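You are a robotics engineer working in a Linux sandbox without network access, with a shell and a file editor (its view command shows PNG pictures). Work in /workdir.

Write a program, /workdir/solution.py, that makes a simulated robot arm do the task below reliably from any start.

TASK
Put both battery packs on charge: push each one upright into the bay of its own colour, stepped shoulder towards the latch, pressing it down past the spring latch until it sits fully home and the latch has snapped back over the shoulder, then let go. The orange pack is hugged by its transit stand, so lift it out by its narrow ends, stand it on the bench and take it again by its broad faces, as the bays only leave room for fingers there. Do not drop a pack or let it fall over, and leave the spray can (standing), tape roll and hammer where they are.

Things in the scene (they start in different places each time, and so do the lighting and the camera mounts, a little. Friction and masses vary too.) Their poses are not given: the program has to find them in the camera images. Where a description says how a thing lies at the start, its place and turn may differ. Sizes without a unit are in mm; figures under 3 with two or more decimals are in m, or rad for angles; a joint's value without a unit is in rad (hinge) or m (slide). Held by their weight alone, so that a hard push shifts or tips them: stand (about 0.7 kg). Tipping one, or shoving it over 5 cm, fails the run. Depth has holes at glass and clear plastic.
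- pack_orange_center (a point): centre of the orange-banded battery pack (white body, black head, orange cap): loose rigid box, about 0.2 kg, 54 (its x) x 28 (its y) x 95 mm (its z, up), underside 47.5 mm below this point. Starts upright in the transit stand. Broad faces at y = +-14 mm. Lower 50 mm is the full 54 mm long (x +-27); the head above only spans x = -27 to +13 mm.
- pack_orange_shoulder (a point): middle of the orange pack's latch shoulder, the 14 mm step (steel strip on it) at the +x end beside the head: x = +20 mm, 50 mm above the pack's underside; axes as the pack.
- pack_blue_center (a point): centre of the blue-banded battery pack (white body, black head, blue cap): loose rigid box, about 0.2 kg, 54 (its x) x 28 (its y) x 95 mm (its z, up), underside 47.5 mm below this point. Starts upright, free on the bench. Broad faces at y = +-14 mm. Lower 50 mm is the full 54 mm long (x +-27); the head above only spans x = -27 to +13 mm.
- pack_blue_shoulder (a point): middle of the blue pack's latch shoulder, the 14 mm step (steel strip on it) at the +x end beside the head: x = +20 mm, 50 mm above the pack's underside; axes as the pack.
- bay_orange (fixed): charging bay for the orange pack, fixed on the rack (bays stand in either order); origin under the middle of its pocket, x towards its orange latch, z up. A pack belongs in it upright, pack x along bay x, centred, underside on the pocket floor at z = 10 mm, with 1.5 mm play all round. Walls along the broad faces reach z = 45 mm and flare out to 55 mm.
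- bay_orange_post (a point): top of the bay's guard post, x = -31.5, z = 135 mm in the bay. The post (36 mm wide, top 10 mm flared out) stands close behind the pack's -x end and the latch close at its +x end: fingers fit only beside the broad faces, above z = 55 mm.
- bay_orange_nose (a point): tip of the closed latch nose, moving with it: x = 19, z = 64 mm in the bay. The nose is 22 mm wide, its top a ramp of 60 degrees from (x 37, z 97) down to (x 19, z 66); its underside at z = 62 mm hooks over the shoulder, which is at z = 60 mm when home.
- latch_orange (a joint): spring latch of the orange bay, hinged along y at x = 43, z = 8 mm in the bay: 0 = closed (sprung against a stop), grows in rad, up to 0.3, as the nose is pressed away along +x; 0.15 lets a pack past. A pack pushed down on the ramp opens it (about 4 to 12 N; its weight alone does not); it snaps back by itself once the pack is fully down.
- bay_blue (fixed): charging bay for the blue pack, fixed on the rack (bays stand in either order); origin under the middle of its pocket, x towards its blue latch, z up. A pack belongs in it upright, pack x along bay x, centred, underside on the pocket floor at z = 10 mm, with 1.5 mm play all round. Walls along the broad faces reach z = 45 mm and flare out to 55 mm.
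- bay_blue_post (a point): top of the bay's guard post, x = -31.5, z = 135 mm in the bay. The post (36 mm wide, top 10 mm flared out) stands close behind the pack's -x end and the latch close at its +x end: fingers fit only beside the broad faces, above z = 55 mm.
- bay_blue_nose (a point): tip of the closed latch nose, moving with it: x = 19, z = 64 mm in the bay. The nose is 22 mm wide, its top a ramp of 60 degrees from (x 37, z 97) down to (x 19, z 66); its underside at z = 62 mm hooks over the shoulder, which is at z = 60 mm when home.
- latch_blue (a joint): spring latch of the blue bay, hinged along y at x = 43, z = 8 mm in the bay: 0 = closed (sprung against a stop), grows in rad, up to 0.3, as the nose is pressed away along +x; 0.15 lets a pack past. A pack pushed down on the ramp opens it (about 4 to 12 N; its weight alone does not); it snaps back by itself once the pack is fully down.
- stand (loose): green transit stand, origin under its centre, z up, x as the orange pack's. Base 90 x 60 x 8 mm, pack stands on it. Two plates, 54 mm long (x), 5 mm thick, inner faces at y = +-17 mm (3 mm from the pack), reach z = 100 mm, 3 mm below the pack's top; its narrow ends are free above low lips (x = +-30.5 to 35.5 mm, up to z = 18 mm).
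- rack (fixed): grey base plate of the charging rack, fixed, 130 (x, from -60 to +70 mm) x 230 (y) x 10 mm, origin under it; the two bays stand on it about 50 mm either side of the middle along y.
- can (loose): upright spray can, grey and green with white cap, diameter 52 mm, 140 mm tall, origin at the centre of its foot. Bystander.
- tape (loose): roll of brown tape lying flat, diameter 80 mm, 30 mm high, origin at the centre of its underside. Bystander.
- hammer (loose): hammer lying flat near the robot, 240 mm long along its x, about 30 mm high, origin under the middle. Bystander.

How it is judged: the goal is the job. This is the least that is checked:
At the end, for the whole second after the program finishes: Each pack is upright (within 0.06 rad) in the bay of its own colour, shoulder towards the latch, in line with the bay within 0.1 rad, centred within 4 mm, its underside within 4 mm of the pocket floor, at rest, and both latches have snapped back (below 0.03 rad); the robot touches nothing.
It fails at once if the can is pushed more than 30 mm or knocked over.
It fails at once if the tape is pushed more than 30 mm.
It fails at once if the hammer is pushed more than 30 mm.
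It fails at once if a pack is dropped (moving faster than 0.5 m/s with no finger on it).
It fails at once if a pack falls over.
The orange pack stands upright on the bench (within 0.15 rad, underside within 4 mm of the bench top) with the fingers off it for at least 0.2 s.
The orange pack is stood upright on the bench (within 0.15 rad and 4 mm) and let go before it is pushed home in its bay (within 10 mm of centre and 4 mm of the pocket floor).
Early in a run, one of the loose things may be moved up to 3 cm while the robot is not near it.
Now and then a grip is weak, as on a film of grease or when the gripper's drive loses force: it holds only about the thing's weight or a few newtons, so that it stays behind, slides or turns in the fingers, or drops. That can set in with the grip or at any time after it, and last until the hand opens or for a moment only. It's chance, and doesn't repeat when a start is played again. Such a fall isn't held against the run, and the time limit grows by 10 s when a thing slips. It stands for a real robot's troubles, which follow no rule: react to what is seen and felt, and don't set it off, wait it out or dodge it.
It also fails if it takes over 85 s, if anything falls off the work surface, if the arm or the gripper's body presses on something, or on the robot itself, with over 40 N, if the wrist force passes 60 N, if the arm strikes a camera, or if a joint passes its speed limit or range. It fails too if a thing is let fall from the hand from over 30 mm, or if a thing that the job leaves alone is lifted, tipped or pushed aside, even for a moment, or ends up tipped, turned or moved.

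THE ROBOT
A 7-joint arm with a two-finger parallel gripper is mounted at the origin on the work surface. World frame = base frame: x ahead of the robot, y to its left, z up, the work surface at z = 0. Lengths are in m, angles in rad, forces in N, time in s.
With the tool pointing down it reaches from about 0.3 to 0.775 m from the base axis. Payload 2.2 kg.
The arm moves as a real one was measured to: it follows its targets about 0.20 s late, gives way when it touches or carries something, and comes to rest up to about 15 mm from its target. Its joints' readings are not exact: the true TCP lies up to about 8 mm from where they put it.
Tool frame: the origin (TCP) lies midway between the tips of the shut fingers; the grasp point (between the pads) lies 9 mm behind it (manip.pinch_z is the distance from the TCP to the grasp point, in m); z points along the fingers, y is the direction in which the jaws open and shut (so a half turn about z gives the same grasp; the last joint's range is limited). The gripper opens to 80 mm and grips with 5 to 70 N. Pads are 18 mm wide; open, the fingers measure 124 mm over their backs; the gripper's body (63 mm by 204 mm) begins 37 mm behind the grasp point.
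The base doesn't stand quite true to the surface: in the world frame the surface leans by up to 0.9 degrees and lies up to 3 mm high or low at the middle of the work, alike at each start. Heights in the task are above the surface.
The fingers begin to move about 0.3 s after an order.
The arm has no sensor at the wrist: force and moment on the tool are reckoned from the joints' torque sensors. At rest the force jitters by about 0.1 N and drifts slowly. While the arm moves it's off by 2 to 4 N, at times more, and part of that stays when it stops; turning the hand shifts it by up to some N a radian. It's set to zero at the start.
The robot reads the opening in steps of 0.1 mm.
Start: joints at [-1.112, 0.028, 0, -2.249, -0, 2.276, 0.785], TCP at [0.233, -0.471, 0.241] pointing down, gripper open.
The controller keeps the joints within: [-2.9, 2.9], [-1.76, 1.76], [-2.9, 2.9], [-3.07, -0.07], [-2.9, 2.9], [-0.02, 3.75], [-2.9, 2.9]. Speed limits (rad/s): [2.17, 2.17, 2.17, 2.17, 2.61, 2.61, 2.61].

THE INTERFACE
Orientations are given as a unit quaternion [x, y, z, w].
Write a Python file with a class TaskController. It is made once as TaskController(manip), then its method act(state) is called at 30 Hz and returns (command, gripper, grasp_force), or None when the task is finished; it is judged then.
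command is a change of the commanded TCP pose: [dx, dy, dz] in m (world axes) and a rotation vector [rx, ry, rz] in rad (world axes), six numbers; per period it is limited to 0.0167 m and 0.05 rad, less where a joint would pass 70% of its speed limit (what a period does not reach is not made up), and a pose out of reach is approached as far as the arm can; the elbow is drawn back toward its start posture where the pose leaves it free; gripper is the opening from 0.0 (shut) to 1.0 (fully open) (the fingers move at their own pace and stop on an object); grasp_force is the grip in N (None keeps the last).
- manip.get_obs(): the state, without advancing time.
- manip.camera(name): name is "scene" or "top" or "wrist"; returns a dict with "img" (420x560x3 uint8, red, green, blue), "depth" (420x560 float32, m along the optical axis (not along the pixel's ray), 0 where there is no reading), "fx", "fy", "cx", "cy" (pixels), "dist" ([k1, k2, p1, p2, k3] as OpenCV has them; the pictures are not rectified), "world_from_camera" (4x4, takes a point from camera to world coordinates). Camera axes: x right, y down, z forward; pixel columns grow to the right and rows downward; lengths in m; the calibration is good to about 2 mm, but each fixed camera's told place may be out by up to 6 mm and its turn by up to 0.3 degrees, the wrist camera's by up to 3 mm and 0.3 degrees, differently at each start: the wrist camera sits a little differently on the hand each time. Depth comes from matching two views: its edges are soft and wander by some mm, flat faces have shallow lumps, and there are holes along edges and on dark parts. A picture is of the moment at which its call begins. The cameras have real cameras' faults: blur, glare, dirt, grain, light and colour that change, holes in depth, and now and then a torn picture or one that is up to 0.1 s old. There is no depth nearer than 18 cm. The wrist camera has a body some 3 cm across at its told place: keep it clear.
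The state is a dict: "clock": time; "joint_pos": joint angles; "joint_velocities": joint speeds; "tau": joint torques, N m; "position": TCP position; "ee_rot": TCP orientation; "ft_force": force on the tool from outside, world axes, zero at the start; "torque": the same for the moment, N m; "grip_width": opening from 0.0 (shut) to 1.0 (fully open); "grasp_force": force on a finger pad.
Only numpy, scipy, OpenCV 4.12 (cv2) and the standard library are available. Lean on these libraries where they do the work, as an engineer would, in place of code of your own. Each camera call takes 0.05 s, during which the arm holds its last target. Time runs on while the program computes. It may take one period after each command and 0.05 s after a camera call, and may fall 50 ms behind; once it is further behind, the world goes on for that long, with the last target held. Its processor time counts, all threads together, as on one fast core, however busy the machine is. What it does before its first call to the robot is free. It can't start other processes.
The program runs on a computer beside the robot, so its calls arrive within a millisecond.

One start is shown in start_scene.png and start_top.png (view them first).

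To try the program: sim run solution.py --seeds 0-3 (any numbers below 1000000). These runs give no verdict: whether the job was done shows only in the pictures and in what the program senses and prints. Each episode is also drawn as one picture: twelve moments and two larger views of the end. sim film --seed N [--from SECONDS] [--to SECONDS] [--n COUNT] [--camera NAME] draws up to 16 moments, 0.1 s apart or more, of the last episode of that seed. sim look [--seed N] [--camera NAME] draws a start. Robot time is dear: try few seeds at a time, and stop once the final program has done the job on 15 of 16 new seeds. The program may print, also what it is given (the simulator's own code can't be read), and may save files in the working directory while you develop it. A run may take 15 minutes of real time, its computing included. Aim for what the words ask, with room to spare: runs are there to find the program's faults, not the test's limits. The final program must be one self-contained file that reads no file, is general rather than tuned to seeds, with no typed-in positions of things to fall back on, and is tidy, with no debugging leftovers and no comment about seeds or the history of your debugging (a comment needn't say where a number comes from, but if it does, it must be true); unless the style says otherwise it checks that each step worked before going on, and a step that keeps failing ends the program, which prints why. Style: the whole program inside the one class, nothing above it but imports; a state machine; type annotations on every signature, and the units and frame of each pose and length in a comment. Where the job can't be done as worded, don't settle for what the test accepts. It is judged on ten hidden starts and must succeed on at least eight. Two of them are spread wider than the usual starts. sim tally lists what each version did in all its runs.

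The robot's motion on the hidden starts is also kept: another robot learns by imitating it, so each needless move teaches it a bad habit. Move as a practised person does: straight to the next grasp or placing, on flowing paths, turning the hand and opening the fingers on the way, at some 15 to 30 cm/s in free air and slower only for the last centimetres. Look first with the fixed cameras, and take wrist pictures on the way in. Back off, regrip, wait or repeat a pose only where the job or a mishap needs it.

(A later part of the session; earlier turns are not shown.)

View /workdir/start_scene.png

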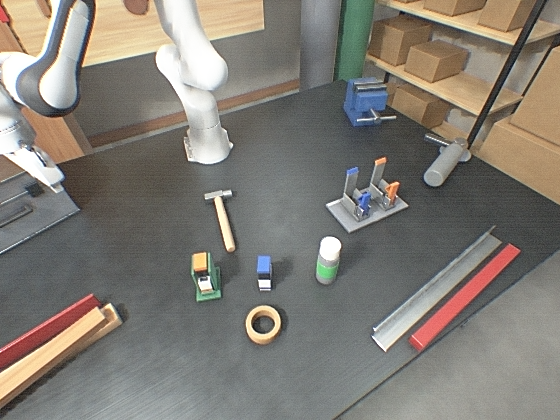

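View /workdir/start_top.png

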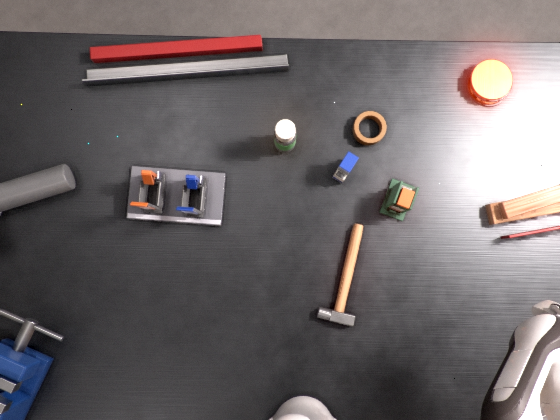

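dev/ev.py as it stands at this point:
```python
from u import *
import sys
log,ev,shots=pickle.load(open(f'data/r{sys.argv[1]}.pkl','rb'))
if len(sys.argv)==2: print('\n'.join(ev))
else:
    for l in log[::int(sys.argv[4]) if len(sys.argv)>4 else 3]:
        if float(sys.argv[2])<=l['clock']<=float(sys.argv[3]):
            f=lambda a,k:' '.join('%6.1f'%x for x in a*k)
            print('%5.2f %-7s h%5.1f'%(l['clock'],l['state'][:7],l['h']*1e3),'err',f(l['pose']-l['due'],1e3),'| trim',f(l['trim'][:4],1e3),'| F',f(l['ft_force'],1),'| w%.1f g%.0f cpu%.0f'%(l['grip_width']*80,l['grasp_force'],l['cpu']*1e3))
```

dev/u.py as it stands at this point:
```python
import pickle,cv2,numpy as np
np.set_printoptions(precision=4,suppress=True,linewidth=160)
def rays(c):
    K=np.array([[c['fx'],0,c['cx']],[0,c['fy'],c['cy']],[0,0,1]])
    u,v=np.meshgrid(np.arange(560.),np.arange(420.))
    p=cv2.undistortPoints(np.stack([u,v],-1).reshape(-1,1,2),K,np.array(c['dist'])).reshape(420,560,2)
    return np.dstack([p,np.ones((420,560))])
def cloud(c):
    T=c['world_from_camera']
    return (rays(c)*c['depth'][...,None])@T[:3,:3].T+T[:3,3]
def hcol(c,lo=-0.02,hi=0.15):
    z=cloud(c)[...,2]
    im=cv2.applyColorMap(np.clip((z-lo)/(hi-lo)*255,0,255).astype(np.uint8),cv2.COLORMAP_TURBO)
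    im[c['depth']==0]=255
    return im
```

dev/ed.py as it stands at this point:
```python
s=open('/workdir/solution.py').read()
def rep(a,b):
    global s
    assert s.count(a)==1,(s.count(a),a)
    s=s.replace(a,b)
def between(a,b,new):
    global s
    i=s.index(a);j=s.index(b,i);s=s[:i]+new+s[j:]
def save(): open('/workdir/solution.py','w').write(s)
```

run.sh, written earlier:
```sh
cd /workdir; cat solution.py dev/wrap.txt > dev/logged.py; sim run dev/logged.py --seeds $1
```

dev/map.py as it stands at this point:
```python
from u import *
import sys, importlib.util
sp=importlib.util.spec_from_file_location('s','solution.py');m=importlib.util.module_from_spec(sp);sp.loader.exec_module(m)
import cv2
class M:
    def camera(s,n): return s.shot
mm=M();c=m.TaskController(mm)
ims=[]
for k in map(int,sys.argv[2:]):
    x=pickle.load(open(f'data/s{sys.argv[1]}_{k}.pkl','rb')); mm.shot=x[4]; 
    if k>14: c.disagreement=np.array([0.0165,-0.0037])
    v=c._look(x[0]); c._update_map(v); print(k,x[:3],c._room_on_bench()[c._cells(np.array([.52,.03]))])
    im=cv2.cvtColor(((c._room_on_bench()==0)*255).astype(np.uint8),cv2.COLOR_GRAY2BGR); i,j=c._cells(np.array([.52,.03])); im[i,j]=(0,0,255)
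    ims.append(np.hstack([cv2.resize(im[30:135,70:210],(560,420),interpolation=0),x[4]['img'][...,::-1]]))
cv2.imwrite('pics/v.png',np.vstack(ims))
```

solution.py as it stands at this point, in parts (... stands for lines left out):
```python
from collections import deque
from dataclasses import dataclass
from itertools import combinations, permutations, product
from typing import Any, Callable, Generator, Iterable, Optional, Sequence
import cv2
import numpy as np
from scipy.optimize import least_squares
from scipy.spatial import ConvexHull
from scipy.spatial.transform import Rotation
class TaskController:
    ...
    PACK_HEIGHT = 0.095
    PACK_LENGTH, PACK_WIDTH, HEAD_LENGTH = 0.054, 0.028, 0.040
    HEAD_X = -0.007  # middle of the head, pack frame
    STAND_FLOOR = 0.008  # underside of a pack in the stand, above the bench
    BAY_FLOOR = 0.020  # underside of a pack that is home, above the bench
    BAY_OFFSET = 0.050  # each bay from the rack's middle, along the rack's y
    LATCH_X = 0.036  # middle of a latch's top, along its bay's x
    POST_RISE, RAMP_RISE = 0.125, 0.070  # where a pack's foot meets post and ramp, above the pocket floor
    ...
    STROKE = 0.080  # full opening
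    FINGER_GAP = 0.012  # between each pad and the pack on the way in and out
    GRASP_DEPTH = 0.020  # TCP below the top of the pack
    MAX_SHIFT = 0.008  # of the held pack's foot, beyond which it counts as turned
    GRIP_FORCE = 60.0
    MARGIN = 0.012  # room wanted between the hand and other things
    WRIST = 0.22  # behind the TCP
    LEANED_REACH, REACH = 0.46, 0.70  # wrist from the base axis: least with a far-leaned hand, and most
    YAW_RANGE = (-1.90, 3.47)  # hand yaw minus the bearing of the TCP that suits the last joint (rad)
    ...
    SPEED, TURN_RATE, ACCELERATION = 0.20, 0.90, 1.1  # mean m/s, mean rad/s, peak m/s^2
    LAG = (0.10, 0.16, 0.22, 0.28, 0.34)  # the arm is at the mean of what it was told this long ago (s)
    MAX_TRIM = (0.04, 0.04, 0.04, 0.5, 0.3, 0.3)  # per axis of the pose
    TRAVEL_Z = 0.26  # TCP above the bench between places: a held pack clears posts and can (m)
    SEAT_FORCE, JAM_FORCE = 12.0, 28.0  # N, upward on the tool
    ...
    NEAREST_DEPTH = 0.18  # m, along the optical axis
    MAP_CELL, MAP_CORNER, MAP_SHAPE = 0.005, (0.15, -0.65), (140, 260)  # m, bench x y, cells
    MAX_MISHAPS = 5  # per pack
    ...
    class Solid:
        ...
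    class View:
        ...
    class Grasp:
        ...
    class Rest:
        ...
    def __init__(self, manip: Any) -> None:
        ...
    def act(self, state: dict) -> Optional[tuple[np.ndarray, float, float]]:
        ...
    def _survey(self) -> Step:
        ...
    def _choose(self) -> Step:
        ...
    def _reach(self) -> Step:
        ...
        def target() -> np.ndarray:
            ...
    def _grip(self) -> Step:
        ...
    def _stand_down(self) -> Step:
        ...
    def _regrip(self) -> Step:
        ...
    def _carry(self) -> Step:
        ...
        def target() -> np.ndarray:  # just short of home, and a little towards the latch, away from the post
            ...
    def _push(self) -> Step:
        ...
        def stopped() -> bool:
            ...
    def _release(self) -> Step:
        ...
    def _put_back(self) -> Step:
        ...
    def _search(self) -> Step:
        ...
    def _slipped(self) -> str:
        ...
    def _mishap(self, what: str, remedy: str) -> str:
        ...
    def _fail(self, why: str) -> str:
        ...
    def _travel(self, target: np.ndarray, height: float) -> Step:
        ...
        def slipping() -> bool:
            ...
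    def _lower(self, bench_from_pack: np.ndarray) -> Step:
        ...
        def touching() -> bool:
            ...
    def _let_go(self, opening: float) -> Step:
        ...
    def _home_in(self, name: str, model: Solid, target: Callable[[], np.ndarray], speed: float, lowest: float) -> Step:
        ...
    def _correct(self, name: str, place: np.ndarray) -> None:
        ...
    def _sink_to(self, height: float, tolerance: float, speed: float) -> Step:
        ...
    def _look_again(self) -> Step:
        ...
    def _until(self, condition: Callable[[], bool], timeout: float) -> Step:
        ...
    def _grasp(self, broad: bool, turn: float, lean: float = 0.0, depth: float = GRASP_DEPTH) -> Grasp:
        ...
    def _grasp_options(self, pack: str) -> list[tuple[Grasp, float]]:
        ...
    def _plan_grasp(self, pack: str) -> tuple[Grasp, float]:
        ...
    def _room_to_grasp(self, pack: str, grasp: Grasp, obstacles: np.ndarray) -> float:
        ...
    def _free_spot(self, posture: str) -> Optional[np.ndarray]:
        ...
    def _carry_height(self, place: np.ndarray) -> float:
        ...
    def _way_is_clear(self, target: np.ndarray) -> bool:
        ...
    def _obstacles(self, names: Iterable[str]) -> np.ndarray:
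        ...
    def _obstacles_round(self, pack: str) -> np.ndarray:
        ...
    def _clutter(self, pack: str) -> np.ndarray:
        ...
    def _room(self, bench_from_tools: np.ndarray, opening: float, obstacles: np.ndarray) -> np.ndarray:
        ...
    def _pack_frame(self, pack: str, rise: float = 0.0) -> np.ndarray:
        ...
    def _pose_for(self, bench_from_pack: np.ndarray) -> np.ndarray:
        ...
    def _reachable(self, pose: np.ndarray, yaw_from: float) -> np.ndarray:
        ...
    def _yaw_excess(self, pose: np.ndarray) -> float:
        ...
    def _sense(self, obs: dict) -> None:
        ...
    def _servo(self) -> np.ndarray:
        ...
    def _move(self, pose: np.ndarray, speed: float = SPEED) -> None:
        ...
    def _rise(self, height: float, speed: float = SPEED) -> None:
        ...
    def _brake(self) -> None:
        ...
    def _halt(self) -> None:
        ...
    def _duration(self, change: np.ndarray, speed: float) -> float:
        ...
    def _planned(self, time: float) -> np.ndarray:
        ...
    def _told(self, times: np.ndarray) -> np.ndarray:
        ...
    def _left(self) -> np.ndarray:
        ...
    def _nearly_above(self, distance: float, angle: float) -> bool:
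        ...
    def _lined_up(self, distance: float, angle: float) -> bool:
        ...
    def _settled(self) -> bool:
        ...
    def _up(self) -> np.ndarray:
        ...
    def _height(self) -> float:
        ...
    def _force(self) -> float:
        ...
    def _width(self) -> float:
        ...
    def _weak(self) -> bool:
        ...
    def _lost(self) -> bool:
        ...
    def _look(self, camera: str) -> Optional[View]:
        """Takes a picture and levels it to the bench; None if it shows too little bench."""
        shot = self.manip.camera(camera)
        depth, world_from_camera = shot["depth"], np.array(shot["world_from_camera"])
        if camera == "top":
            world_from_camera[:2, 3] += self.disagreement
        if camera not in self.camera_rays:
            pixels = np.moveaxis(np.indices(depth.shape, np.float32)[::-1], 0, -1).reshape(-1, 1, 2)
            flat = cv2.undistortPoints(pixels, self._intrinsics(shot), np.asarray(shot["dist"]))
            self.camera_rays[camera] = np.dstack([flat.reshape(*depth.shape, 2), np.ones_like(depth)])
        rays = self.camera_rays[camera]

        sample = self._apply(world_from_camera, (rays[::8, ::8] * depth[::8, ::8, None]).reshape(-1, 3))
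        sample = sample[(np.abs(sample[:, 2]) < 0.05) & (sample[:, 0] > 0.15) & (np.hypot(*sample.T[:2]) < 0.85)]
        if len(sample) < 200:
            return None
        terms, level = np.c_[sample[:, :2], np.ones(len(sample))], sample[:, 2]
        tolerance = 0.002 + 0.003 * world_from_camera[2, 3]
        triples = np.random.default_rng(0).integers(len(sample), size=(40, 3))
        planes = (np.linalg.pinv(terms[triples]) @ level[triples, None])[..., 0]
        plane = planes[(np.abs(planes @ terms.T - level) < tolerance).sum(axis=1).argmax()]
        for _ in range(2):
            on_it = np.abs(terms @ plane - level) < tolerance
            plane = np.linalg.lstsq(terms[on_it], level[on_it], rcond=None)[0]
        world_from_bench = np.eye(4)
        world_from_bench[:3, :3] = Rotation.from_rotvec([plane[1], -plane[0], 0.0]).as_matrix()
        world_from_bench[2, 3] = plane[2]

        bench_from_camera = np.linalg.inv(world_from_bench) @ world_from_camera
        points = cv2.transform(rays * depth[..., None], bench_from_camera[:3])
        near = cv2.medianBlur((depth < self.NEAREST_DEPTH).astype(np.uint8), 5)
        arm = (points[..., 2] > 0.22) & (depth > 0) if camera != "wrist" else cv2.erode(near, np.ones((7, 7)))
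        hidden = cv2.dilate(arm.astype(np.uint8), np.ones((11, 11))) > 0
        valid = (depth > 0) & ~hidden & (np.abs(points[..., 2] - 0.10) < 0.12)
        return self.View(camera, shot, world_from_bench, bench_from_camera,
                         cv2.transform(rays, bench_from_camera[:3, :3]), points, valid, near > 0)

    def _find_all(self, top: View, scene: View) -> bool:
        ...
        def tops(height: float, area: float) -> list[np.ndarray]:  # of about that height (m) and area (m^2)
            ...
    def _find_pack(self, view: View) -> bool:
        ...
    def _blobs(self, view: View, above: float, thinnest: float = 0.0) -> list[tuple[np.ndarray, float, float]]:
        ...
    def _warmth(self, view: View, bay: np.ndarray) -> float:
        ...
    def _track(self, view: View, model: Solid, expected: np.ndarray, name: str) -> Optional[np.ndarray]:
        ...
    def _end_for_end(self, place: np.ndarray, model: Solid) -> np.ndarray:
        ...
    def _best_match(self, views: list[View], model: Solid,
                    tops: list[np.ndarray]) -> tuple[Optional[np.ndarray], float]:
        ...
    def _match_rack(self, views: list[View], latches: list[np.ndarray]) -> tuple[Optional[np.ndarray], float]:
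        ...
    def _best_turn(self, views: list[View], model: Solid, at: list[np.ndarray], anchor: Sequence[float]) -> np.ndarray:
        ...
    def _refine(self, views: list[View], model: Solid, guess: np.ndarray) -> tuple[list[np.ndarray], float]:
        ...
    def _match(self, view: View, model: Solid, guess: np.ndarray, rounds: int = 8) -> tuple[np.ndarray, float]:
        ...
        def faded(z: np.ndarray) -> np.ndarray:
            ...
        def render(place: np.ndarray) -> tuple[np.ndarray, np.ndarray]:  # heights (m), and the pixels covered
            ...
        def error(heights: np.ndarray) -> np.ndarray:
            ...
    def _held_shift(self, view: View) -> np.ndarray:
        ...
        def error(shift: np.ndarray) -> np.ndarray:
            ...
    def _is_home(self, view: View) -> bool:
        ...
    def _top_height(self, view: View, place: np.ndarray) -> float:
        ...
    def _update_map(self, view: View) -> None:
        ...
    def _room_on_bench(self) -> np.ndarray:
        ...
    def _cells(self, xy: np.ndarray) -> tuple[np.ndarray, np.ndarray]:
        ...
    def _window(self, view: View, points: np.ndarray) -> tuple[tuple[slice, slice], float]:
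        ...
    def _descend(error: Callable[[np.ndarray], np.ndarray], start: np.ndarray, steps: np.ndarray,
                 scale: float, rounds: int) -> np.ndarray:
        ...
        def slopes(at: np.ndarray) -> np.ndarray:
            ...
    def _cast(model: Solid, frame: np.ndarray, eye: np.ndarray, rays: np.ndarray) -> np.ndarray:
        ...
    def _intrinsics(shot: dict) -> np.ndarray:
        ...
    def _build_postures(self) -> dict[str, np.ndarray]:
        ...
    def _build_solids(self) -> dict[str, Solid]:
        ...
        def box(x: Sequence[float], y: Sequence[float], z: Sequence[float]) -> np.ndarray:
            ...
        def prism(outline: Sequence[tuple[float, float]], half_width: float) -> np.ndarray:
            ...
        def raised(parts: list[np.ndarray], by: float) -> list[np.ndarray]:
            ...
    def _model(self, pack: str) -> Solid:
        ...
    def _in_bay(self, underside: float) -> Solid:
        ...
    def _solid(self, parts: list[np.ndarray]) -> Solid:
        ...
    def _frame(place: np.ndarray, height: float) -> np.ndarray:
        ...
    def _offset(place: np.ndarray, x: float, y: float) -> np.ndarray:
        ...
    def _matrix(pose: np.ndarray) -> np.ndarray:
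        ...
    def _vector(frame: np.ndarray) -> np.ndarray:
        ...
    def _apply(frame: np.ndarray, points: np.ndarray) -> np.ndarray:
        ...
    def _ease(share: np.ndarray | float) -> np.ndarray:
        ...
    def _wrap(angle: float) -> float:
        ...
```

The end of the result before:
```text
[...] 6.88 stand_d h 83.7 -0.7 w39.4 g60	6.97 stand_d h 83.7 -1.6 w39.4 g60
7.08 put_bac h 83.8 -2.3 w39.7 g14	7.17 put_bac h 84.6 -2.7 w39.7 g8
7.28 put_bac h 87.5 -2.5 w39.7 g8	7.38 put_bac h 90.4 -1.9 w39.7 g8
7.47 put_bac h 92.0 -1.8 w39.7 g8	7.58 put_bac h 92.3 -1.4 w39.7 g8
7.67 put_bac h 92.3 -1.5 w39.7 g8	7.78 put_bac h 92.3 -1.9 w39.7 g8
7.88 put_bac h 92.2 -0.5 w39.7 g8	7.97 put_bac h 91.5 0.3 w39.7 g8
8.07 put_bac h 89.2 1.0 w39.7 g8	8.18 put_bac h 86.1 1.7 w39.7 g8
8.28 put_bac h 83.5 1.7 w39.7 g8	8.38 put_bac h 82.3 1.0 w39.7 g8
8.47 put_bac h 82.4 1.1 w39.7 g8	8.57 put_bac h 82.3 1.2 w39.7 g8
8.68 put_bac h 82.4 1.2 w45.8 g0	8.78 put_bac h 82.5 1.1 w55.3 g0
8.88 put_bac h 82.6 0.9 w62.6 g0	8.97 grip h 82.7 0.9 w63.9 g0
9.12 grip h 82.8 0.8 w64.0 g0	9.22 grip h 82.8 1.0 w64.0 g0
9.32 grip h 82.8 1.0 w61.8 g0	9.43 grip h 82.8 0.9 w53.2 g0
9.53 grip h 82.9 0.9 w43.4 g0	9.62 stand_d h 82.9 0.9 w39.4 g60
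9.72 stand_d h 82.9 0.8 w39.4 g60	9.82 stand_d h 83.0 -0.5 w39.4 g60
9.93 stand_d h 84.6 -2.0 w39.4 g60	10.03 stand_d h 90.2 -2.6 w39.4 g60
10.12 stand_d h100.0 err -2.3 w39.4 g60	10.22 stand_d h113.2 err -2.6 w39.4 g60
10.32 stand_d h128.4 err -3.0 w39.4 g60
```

```bash
cd /workdir && sim run solution.py --seeds 109,201,226,237,239; sim tally | tail -1
```

```text
seed 109: ran (27.66 s, 0.21 s of it while the program computed)
  peaks (forces smoothed over 0.04 s; joint_speed as a share of its limit): {'wrist_N': 15.06, 'joint_speed': 0.49}
  printed:
    Both packs are home and latched.
seed 201: ran (28.19 s, 0.21 s of it while the program computed)
  peaks (forces smoothed over 0.04 s; joint_speed as a share of its limit): {'wrist_N': 16.18, 'joint_speed': 0.68}
  printed:
    Both packs are home and latched.
seed 226: ran (33.82 s, 0.23 s of it while the program computed)
  peaks (forces smoothed over 0.04 s; joint_speed as a share of its limit): {'wrist_N': 15.8, 'joint_speed': 0.56}
  printed:
    22.0 s, blue pack: the place chosen for it is taken.
    Both packs are home and latched.
seed 237: ran (32.97 s, 0.27 s of it while the program computed)
  peaks (forces smoothed over 0.04 s; joint_speed as a share of its limit): {'wrist_N': 16.64, 'joint_speed': 0.52}
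  printed:
    Both packs are home and latched.
seed 239: ran (28.0 s, 0.2 s of it while the program computed)
  peaks (forces smoothed over 0.04 s; joint_speed as a share of its limit): {'wrist_N': 13.64, 'joint_speed': 0.52}
  printed:
    Both packs are home and latched.
seed 109 drawn, picture: /workdir/pics/film_118_109.png
seed 201 drawn, picture: /workdir/pics/film_118_201.png
seed 226 drawn, picture: /workdir/pics/film_118_226.png
seed 237 drawn, picture: /workdir/pics/film_118_237.png
seed 239 drawn, picture: /workdir/pics/film_118_239.png
5 run
version 23, solution.py as it stands: 5 runs, on seeds 109,201,226,237,239; peak wrist force 17 N, highest fall 0 mm, largest shift of a thing to be left alone 1 mm
```

```bash
cd /workdir && rm -f data/s[0-9]*_*; bash dev/run.sh 226 | head -7; python3 dev/ev.py 44 | grep -E "spot|plan|track (can|blue)" | cut -c1-150; python3 - <<'EOF'
import pickle,glob
for k in range(40):
    try: x=pickle.load(open(f'/workdir/data/s44_{k}.pkl','rb')); print(k,x[:3],end='; ')
    except: break
EOF
```

```text
seed 226: ran (36.49 s, 0.21 s of it while the program computed)
  peaks (forces smoothed over 0.04 s; joint_speed as a share of its limit): {'wrist_N': 15.89, 'joint_speed': 0.56}
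  printed:
    20.3 s, blue pack: the grip went weak.
    Both packs are home and latched.
    log 44
seed 226 drawn, picture: /workdir/pics/film_119_226.png
0.00 choose plan orange False [-0.  0. -1.] 0.1737 doubt [0. 0.] dis [0. 0.]
0.00 choose plan blue False [-0.  0. -1.] 0.012 doubt [0. 0.] dis [0. 0.]
3.39 grip #6 track can [ 0.7208  0.0136 -2.3102] 0.1275 lvl 0.0037 h 0.0833
3.42 grip #6 track blue [ 0.5944 -0.0203  2.2749] 0.156 lvl 0.0037 h 0.0823
3.89 stand_down spot [ 0.575  -0.15    0.2093]
7.47 regrip plan orange True [ 0. -0. -1.] 0.021 doubt [-0.0002 -0.0048] dis [0. 0.]
16.14 release #13 track can [ 0.7252  0.0164 -2.3102] 0.104 lvl 0.0033 h 0.0937
16.18 release #13 track blue [ 0.5996 -0.0183  2.2016] 0.1472 lvl 0.0035 h 0.0937
16.18 release plan blue False [-0.  0. -1.] 0.0316 doubt [0. 0.] dis [0.0043 0.0028]
16.84 choose plan blue False [-0.  0. -1.] 0.0316 doubt [0. 0.] dis [0.0043 0.0028]
17.86 reach #15 track blue [ 0.5991 -0.0202  2.0521] 0.114 lvl 0.0065 h 0.2363
18.01 reach #16 track blue [ 0.5983 -0.0209  2.063 ] 0.1004 lvl 0.0062 h 0.238
18.16 reach #17 track blue [ 0.5978 -0.0215  2.0323] 0.0922 lvl 0.006 h 0.2357
18.31 reach #18 track blue [ 0.5977 -0.0217  2.0299] 0.0933 lvl 0.0059 h 0.2283
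19.57 grip #19 track can [ 0.7267  0.0162 -2.3312] 0.0719 lvl 0.0037 h 0.079
20.07 stand_down spot [0.54   0.065  0.2093]
22.36 grip #20 track can [ 0.7233  0.0154 -2.5172] 0.1215 lvl 0.0039 h 0.0729
22.86 stand_down spot [0.54   0.065  0.2093]
26.94 regrip plan blue True [ 0. -0. -1.] 0.0478 doubt [-0.0019 -0.0034] dis [0.0043 0.0028]
0 ('top', 0.0, 'survey'); 1 ('scene', 0.0, 'survey'); 2 ('wrist', 1.7417, 'reach'); 3 ('wrist', 1.8917, 'reach'); 4 ('wrist', 2.0417, 'reach'); 5 ('wrist', 2.1917, 'reach'); 6 ('top', 3.3083, 'grip'); 7 ('wrist', 5.3583, 'stand_down'); 8 ('wrist', 12.3083, 'carry'); 9 ('wrist', 12.4583, 'carry'); 10 ('wrist', 12.6083, 'carry'); 11 ('wrist', 12.7583, 'carry'); 12 ('wrist', 12.9083, 'carry'); 13 ('top', 16.0583, 'release'); 14 ('wrist', 16.8417, 'release'); 15 ('wrist', 17.8583, 'reach'); 16 ('wrist', 18.0083, 'reach'); 17 ('wrist', 18.1583, 'reach'); 18 ('wrist', 18.3083, 'reach'); 19 ('top', 19.4917, 'grip'); 20 ('top', 22.275, 'grip'); 21 ('wrist', 24.8583, 'stand_down'); 22 ('wrist', 30.575, 'carry'); 23 ('wrist', 30.725, 'carry'); 24 ('wrist', 30.875, 'carry'); 25 ('wrist', 31.025, 'carry'); 26 ('wrist', 35.1417, 'release');
```

```bash
cd /workdir && export OMP_NUM_THREADS=1 OPENBLAS_NUM_THREADS=1; sed -i 's/\.52,\.03/.54,.065/g; s/0.0165,-0.0037/0.0043,0.0028/; s/(c._room_on_bench()==0)\*255/c.taken*255/' dev/map.py; python3 dev/map.py 44 0 19 21
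```

View /workdir/pics/v.png

```text
0 ('top', 0.0, 'survey') 0.09498448
19 ('top', 19.4917, 'grip') 0.09498448
21 ('wrist', 24.8583, 'stand_down') 0.13886046
```

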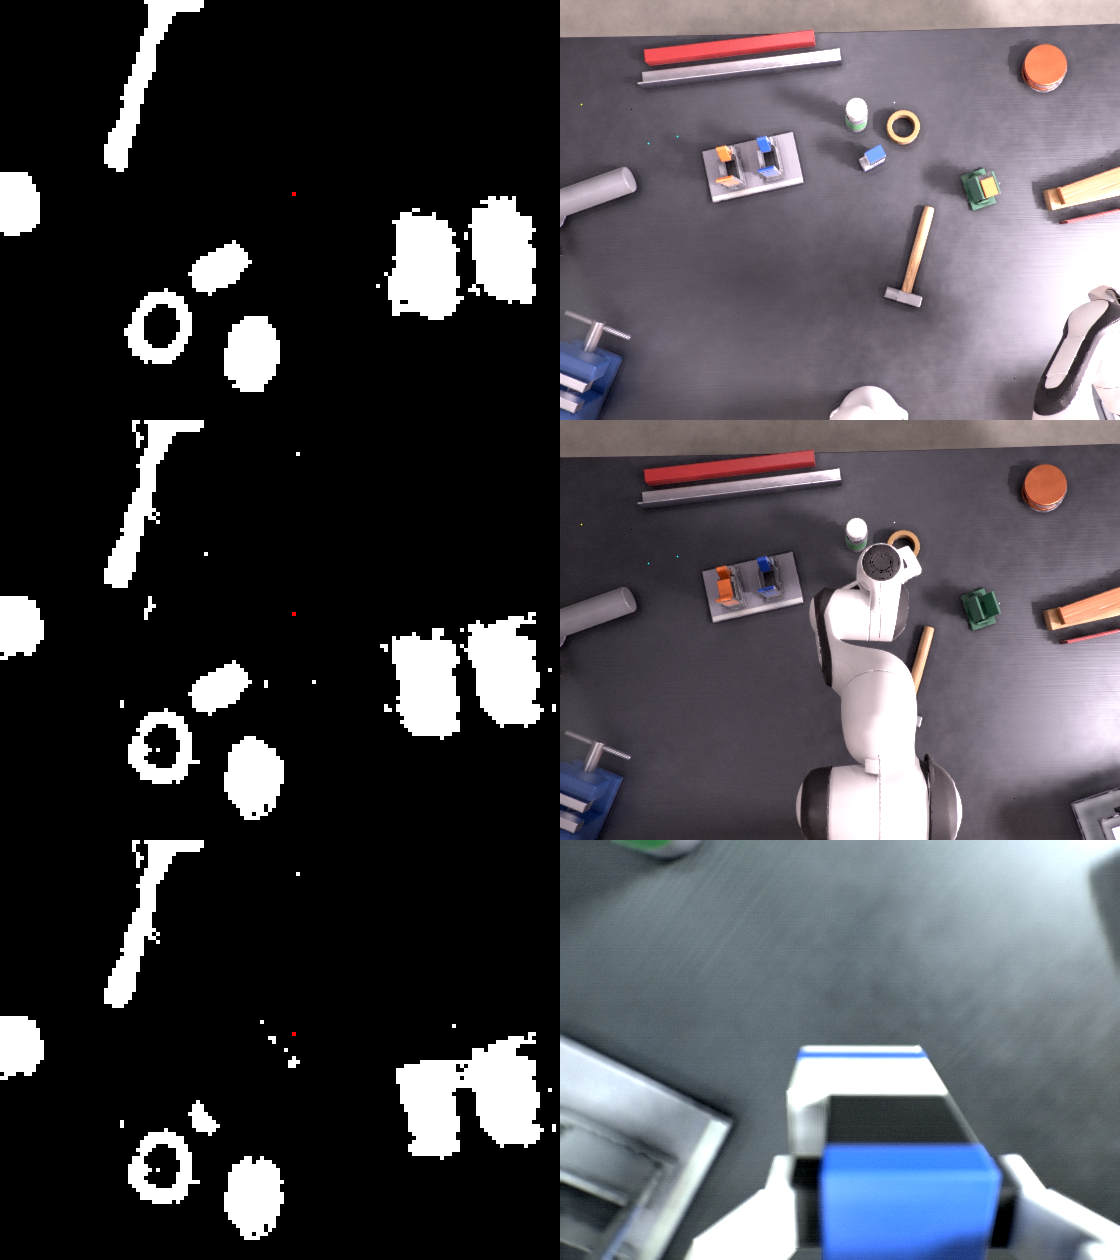

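```bash
cd /workdir && export OMP_NUM_THREADS=1 OPENBLAS_NUM_THREADS=1; cat > dev/fr.py <<'EOF'
import sys; sys.path.insert(0,'/workdir')
from u import *
import solution
class M:
    def camera(s,n): return s.shot
mm=M();c=solution.TaskController(mm);ims=[]
for k in (7,21):
    x=pickle.load(open(f'data/s44_{k}.pkl','rb')); mm.shot=x[4]; v=c._look('wrist')
    h=cv2.medianBlur(np.ascontiguousarray(v.points[...,2]),3)
    dist=cv2.distanceTransform((~v.near).astype(np.uint8),cv2.DIST_L2,5)
    bad=v.valid&(h>0.012)&(np.linalg.norm(v.points[...,:2]-x[3][:2],axis=-1)<0.06)
    print(bad.sum(),np.percentile(dist[bad],[0,50,90,100]) if bad.any() else '',np.percentile(h[bad],[0,50,100]) if bad.any() else '')
    im=cv2.applyColorMap(np.clip(x[4]['depth']*600,0,255).astype(np.uint8),cv2.COLORMAP_JET); im[~v.valid]//=3; im[bad]=255; ims.append(im)
cv2.imwrite('pics/v.png',np.hstack(ims))
EOF
python3 dev/fr.py
```

View /workdir/pics/v.png

```text
5516 [ 0.     16.9845 34.3535 46.3628] [0.012  0.0733 0.2972]
30 [2.     3.     3.1969 3.5969] [0.012  0.019  0.0441]
```

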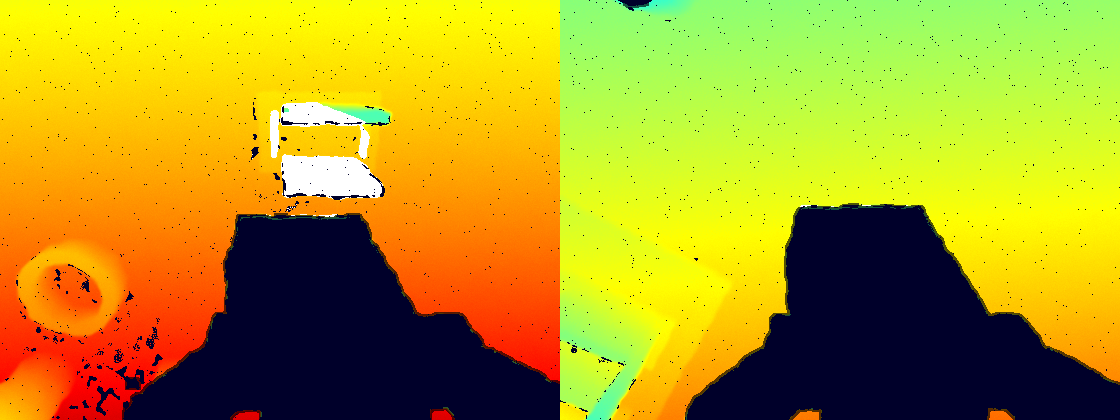

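```bash
cd /workdir && export OMP_NUM_THREADS=1 OPENBLAS_NUM_THREADS=1; cat > dev/e97.py <<'EOF'
from ed import *
rep('''        arm = (points[..., 2] > 0.22) & (depth > 0) if camera != "wrist" else cv2.erode(near, np.ones((7, 7)))
        hidden = cv2.dilate(arm.astype(np.uint8), np.ones((11, 11))) > 0
''','''        if camera == "wrist":  # fingers and held pack, with their soft edges
            hidden = cv2.dilate(cv2.erode(near, np.ones((7, 7))), np.ones((19, 19))) > 0
        else:  # the arm
            hidden = cv2.dilate(((points[..., 2] > 0.22) & (depth > 0)).astype(np.uint8), np.ones((11, 11))) > 0
''')
save()
EOF
python3 dev/e97.py; python3 dev/fr.py; awk 'length>120{print FNR": "length}' solution.py; sim run solution.py --seeds 300-305; sim tally | tail -1
```

```text
5468 [ 0.     17.     34.3752 46.3628] [0.012  0.0738 0.2972]
0  
seed 300: ran (29.28 s, 0.22 s of it while the program computed)
  peaks (forces smoothed over 0.04 s; joint_speed as a share of its limit): {'wrist_N': 18.23, 'joint_speed': 0.47}
  printed:
    3.7 s, orange pack: the grip went weak.
    Both packs are home and latched.
seed 301: ran (28.08 s, 0.22 s of it while the program computed)
  peaks (forces smoothed over 0.04 s; joint_speed as a share of its limit): {'wrist_N': 15.05, 'joint_speed': 0.47}
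  printed:
    Both packs are home and latched.
seed 302: ran (27.65 s, 0.23 s of it while the program computed)
  peaks (forces smoothed over 0.04 s; joint_speed as a share of its limit): {'wrist_N': 16.14, 'joint_speed': 0.61}
  printed:
    Both packs are home and latched.
seed 303: ran (28.33 s, 0.25 s of it while the program computed)
  peaks (forces smoothed over 0.04 s; joint_speed as a share of its limit): {'wrist_N': 16.18, 'joint_speed': 0.69}
  printed:
    Both packs are home and latched.
seed 304: ran (33.26 s, 0.24 s of it while the program computed)
  peaks (forces smoothed over 0.04 s; joint_speed as a share of its limit): {'wrist_N': 13.44, 'joint_speed': 0.5}
  printed:
    3.9 s, orange pack: the grip went weak.
    23.1 s, blue pack: the grip went weak.
    Both packs are home and latched.
seed 305: ran (28.1 s, 0.22 s of it while the program computed)
  peaks (forces smoothed over 0.04 s; joint_speed as a share of its limit): {'wrist_N': 16.3, 'joint_speed': 0.69}
  printed:
    Both packs are home and latched.
seed 300 drawn, picture: /workdir/pics/film_125_300.png
seed 301 drawn, picture: /workdir/pics/film_125_301.png
seed 302 drawn, picture: /workdir/pics/film_125_302.png
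seed 303 drawn, picture: /workdir/pics/film_125_303.png
seed 304 drawn, picture: /workdir/pics/film_125_304.png
seed 305 drawn, picture: /workdir/pics/film_125_305.png
6 run
version 25, solution.py as it stands: 6 runs, on seeds 300-305; peak wrist force 18 N, highest fall 0 mm, largest shift of a thing to be left alone 0 mm
```

```bash
cd /workdir && sim run solution.py --seeds 306-310 | grep -v drawn; sim tally | tail -1
```

```text
seed 306: ran (27.75 s, 0.32 s of it while the program computed)
  peaks (forces smoothed over 0.04 s; joint_speed as a share of its limit): {'wrist_N': 17.06, 'joint_speed': 0.5}
  printed:
    Both packs are home and latched.
seed 307: ran (29.0 s, 0.23 s of it while the program computed)
  peaks (forces smoothed over 0.04 s; joint_speed as a share of its limit): {'wrist_N': 15.44, 'joint_speed': 0.5}
  printed:
    Both packs are home and latched.
seed 308: ran (28.17 s, 0.26 s of it while the program computed)
  peaks (forces smoothed over 0.04 s; joint_speed as a share of its limit): {'wrist_N': 16.41, 'joint_speed': 0.53}
  printed:
    Both packs are home and latched.
seed 309: ran (33.94 s, 0.19 s of it while the program computed)
  peaks (forces smoothed over 0.04 s; joint_speed as a share of its limit): {'wrist_N': 15.4, 'joint_speed': 0.49}
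  printed:
    4.2 s, orange pack: the grip went weak.
    14.1 s, orange pack: the grip went weak.
    Both packs are home and latched.
seed 310: ran (31.67 s, 0.5 s of it while the program computed)
  peaks (forces smoothed over 0.04 s; joint_speed as a share of its limit): {'wrist_N': 15.97, 'joint_speed': 0.5}
  printed:
    10.5 s, orange pack: the grip went weak.
    Both packs are home and latched.
5 run
version 25, solution.py as it stands: 11 runs, on seeds 300-310; peak wrist force 18 N, highest fall 0 mm, largest shift of a thing to be left alone 0 mm
```

```bash
cd /workdir && sim run solution.py --seeds 311-315 | grep -v drawn; sim tally | tail -1; python3 - <<'EOF'
import cv2,glob,numpy as np
ims=[]
for s in range(300,316):
    f=sorted(glob.glob(f'/workdir/pics/film_*_{s}.png'))[-1]; im=cv2.imread(f)[675:,:600]
    im=cv2.resize(im,(440,330),interpolation=cv2.INTER_AREA); cv2.putText(im,str(s),(380,20),0,.6,(0,255,255),2); ims.append(im)
cv2.imwrite('/workdir/pics/ends.png',np.vstack([np.hstack(ims[k:k+4]) for k in range(0,16,4)]))
EOF
```

View /workdir/pics/ends.png

```text
seed 311: ran (27.61 s, 0.28 s of it while the program computed)
  peaks (forces smoothed over 0.04 s; joint_speed as a share of its limit): {'wrist_N': 15.67, 'joint_speed': 0.7}
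  printed:
    Both packs are home and latched.
seed 312: ran (28.42 s, 0.23 s of it while the program computed)
  peaks (forces smoothed over 0.04 s; joint_speed as a share of its limit): {'wrist_N': 16.14, 'joint_speed': 0.5}
  printed:
    Both packs are home and latched.
seed 313: ran (31.46 s, 0.26 s of it while the program computed)
  peaks (forces smoothed over 0.04 s; joint_speed as a share of its limit): {'wrist_N': 25.13, 'joint_speed': 0.68}
  printed:
    4.2 s, orange pack: the grip went weak.
    Both packs are home and latched.
seed 314: ran (31.47 s, 0.22 s of it while the program computed)
  peaks (forces smoothed over 0.04 s; joint_speed as a share of its limit): {'wrist_N': 18.75, 'joint_speed': 0.5}
  printed:
    10.2 s, orange pack: the grip went weak.
    22.0 s, blue pack: the grip went weak.
    Both packs are home and latched.
seed 315: ran (28.88 s, 0.18 s of it while the program computed)
  peaks (forces smoothed over 0.04 s; joint_speed as a share of its limit): {'wrist_N': 17.17, 'joint_speed': 0.49}
  printed:
    Both packs are home and latched.
5 run
version 25, solution.py as it stands: 16 runs, on seeds 300-315; peak wrist force 25 N, highest fall 0 mm, largest shift of a thing to be left alone 0 mm
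```

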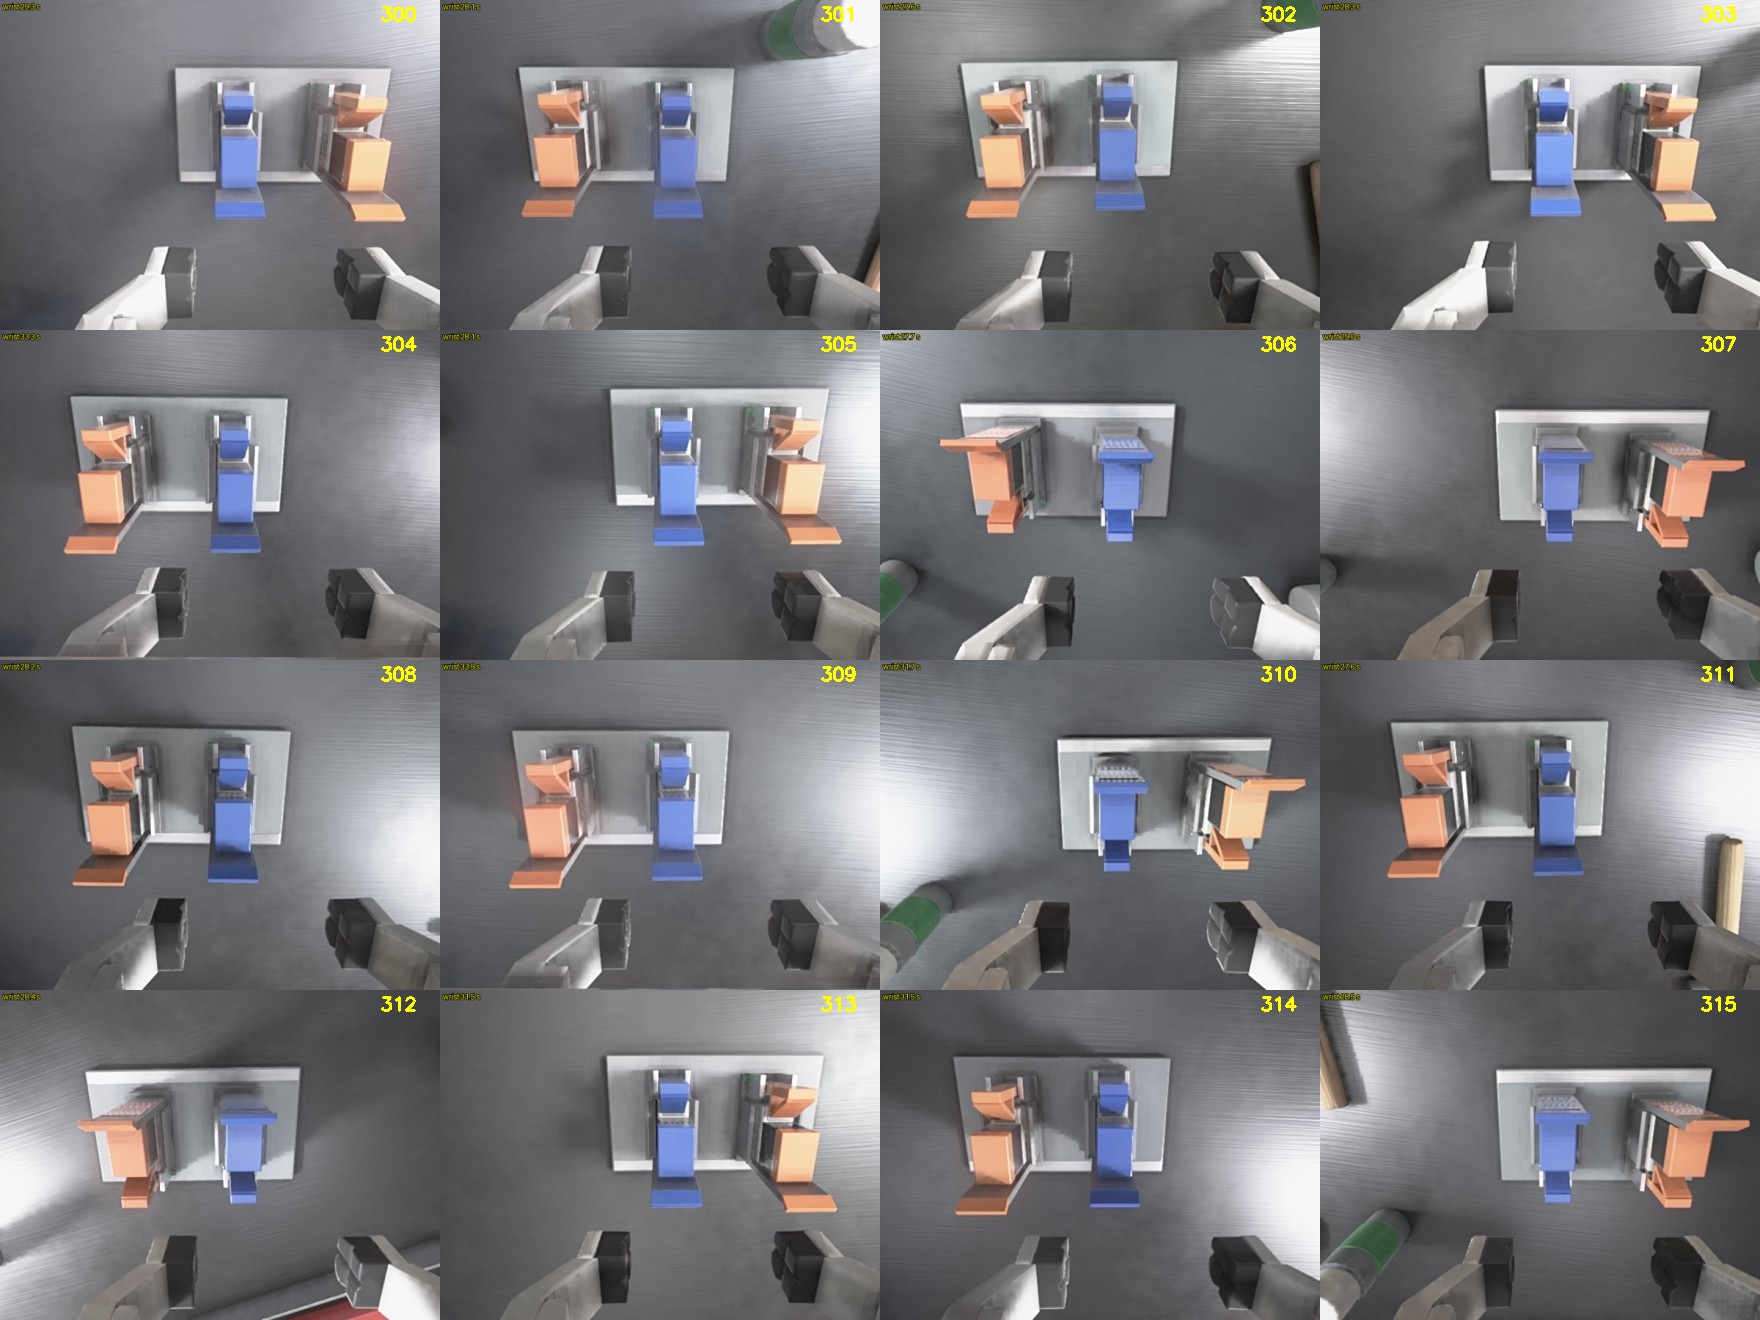

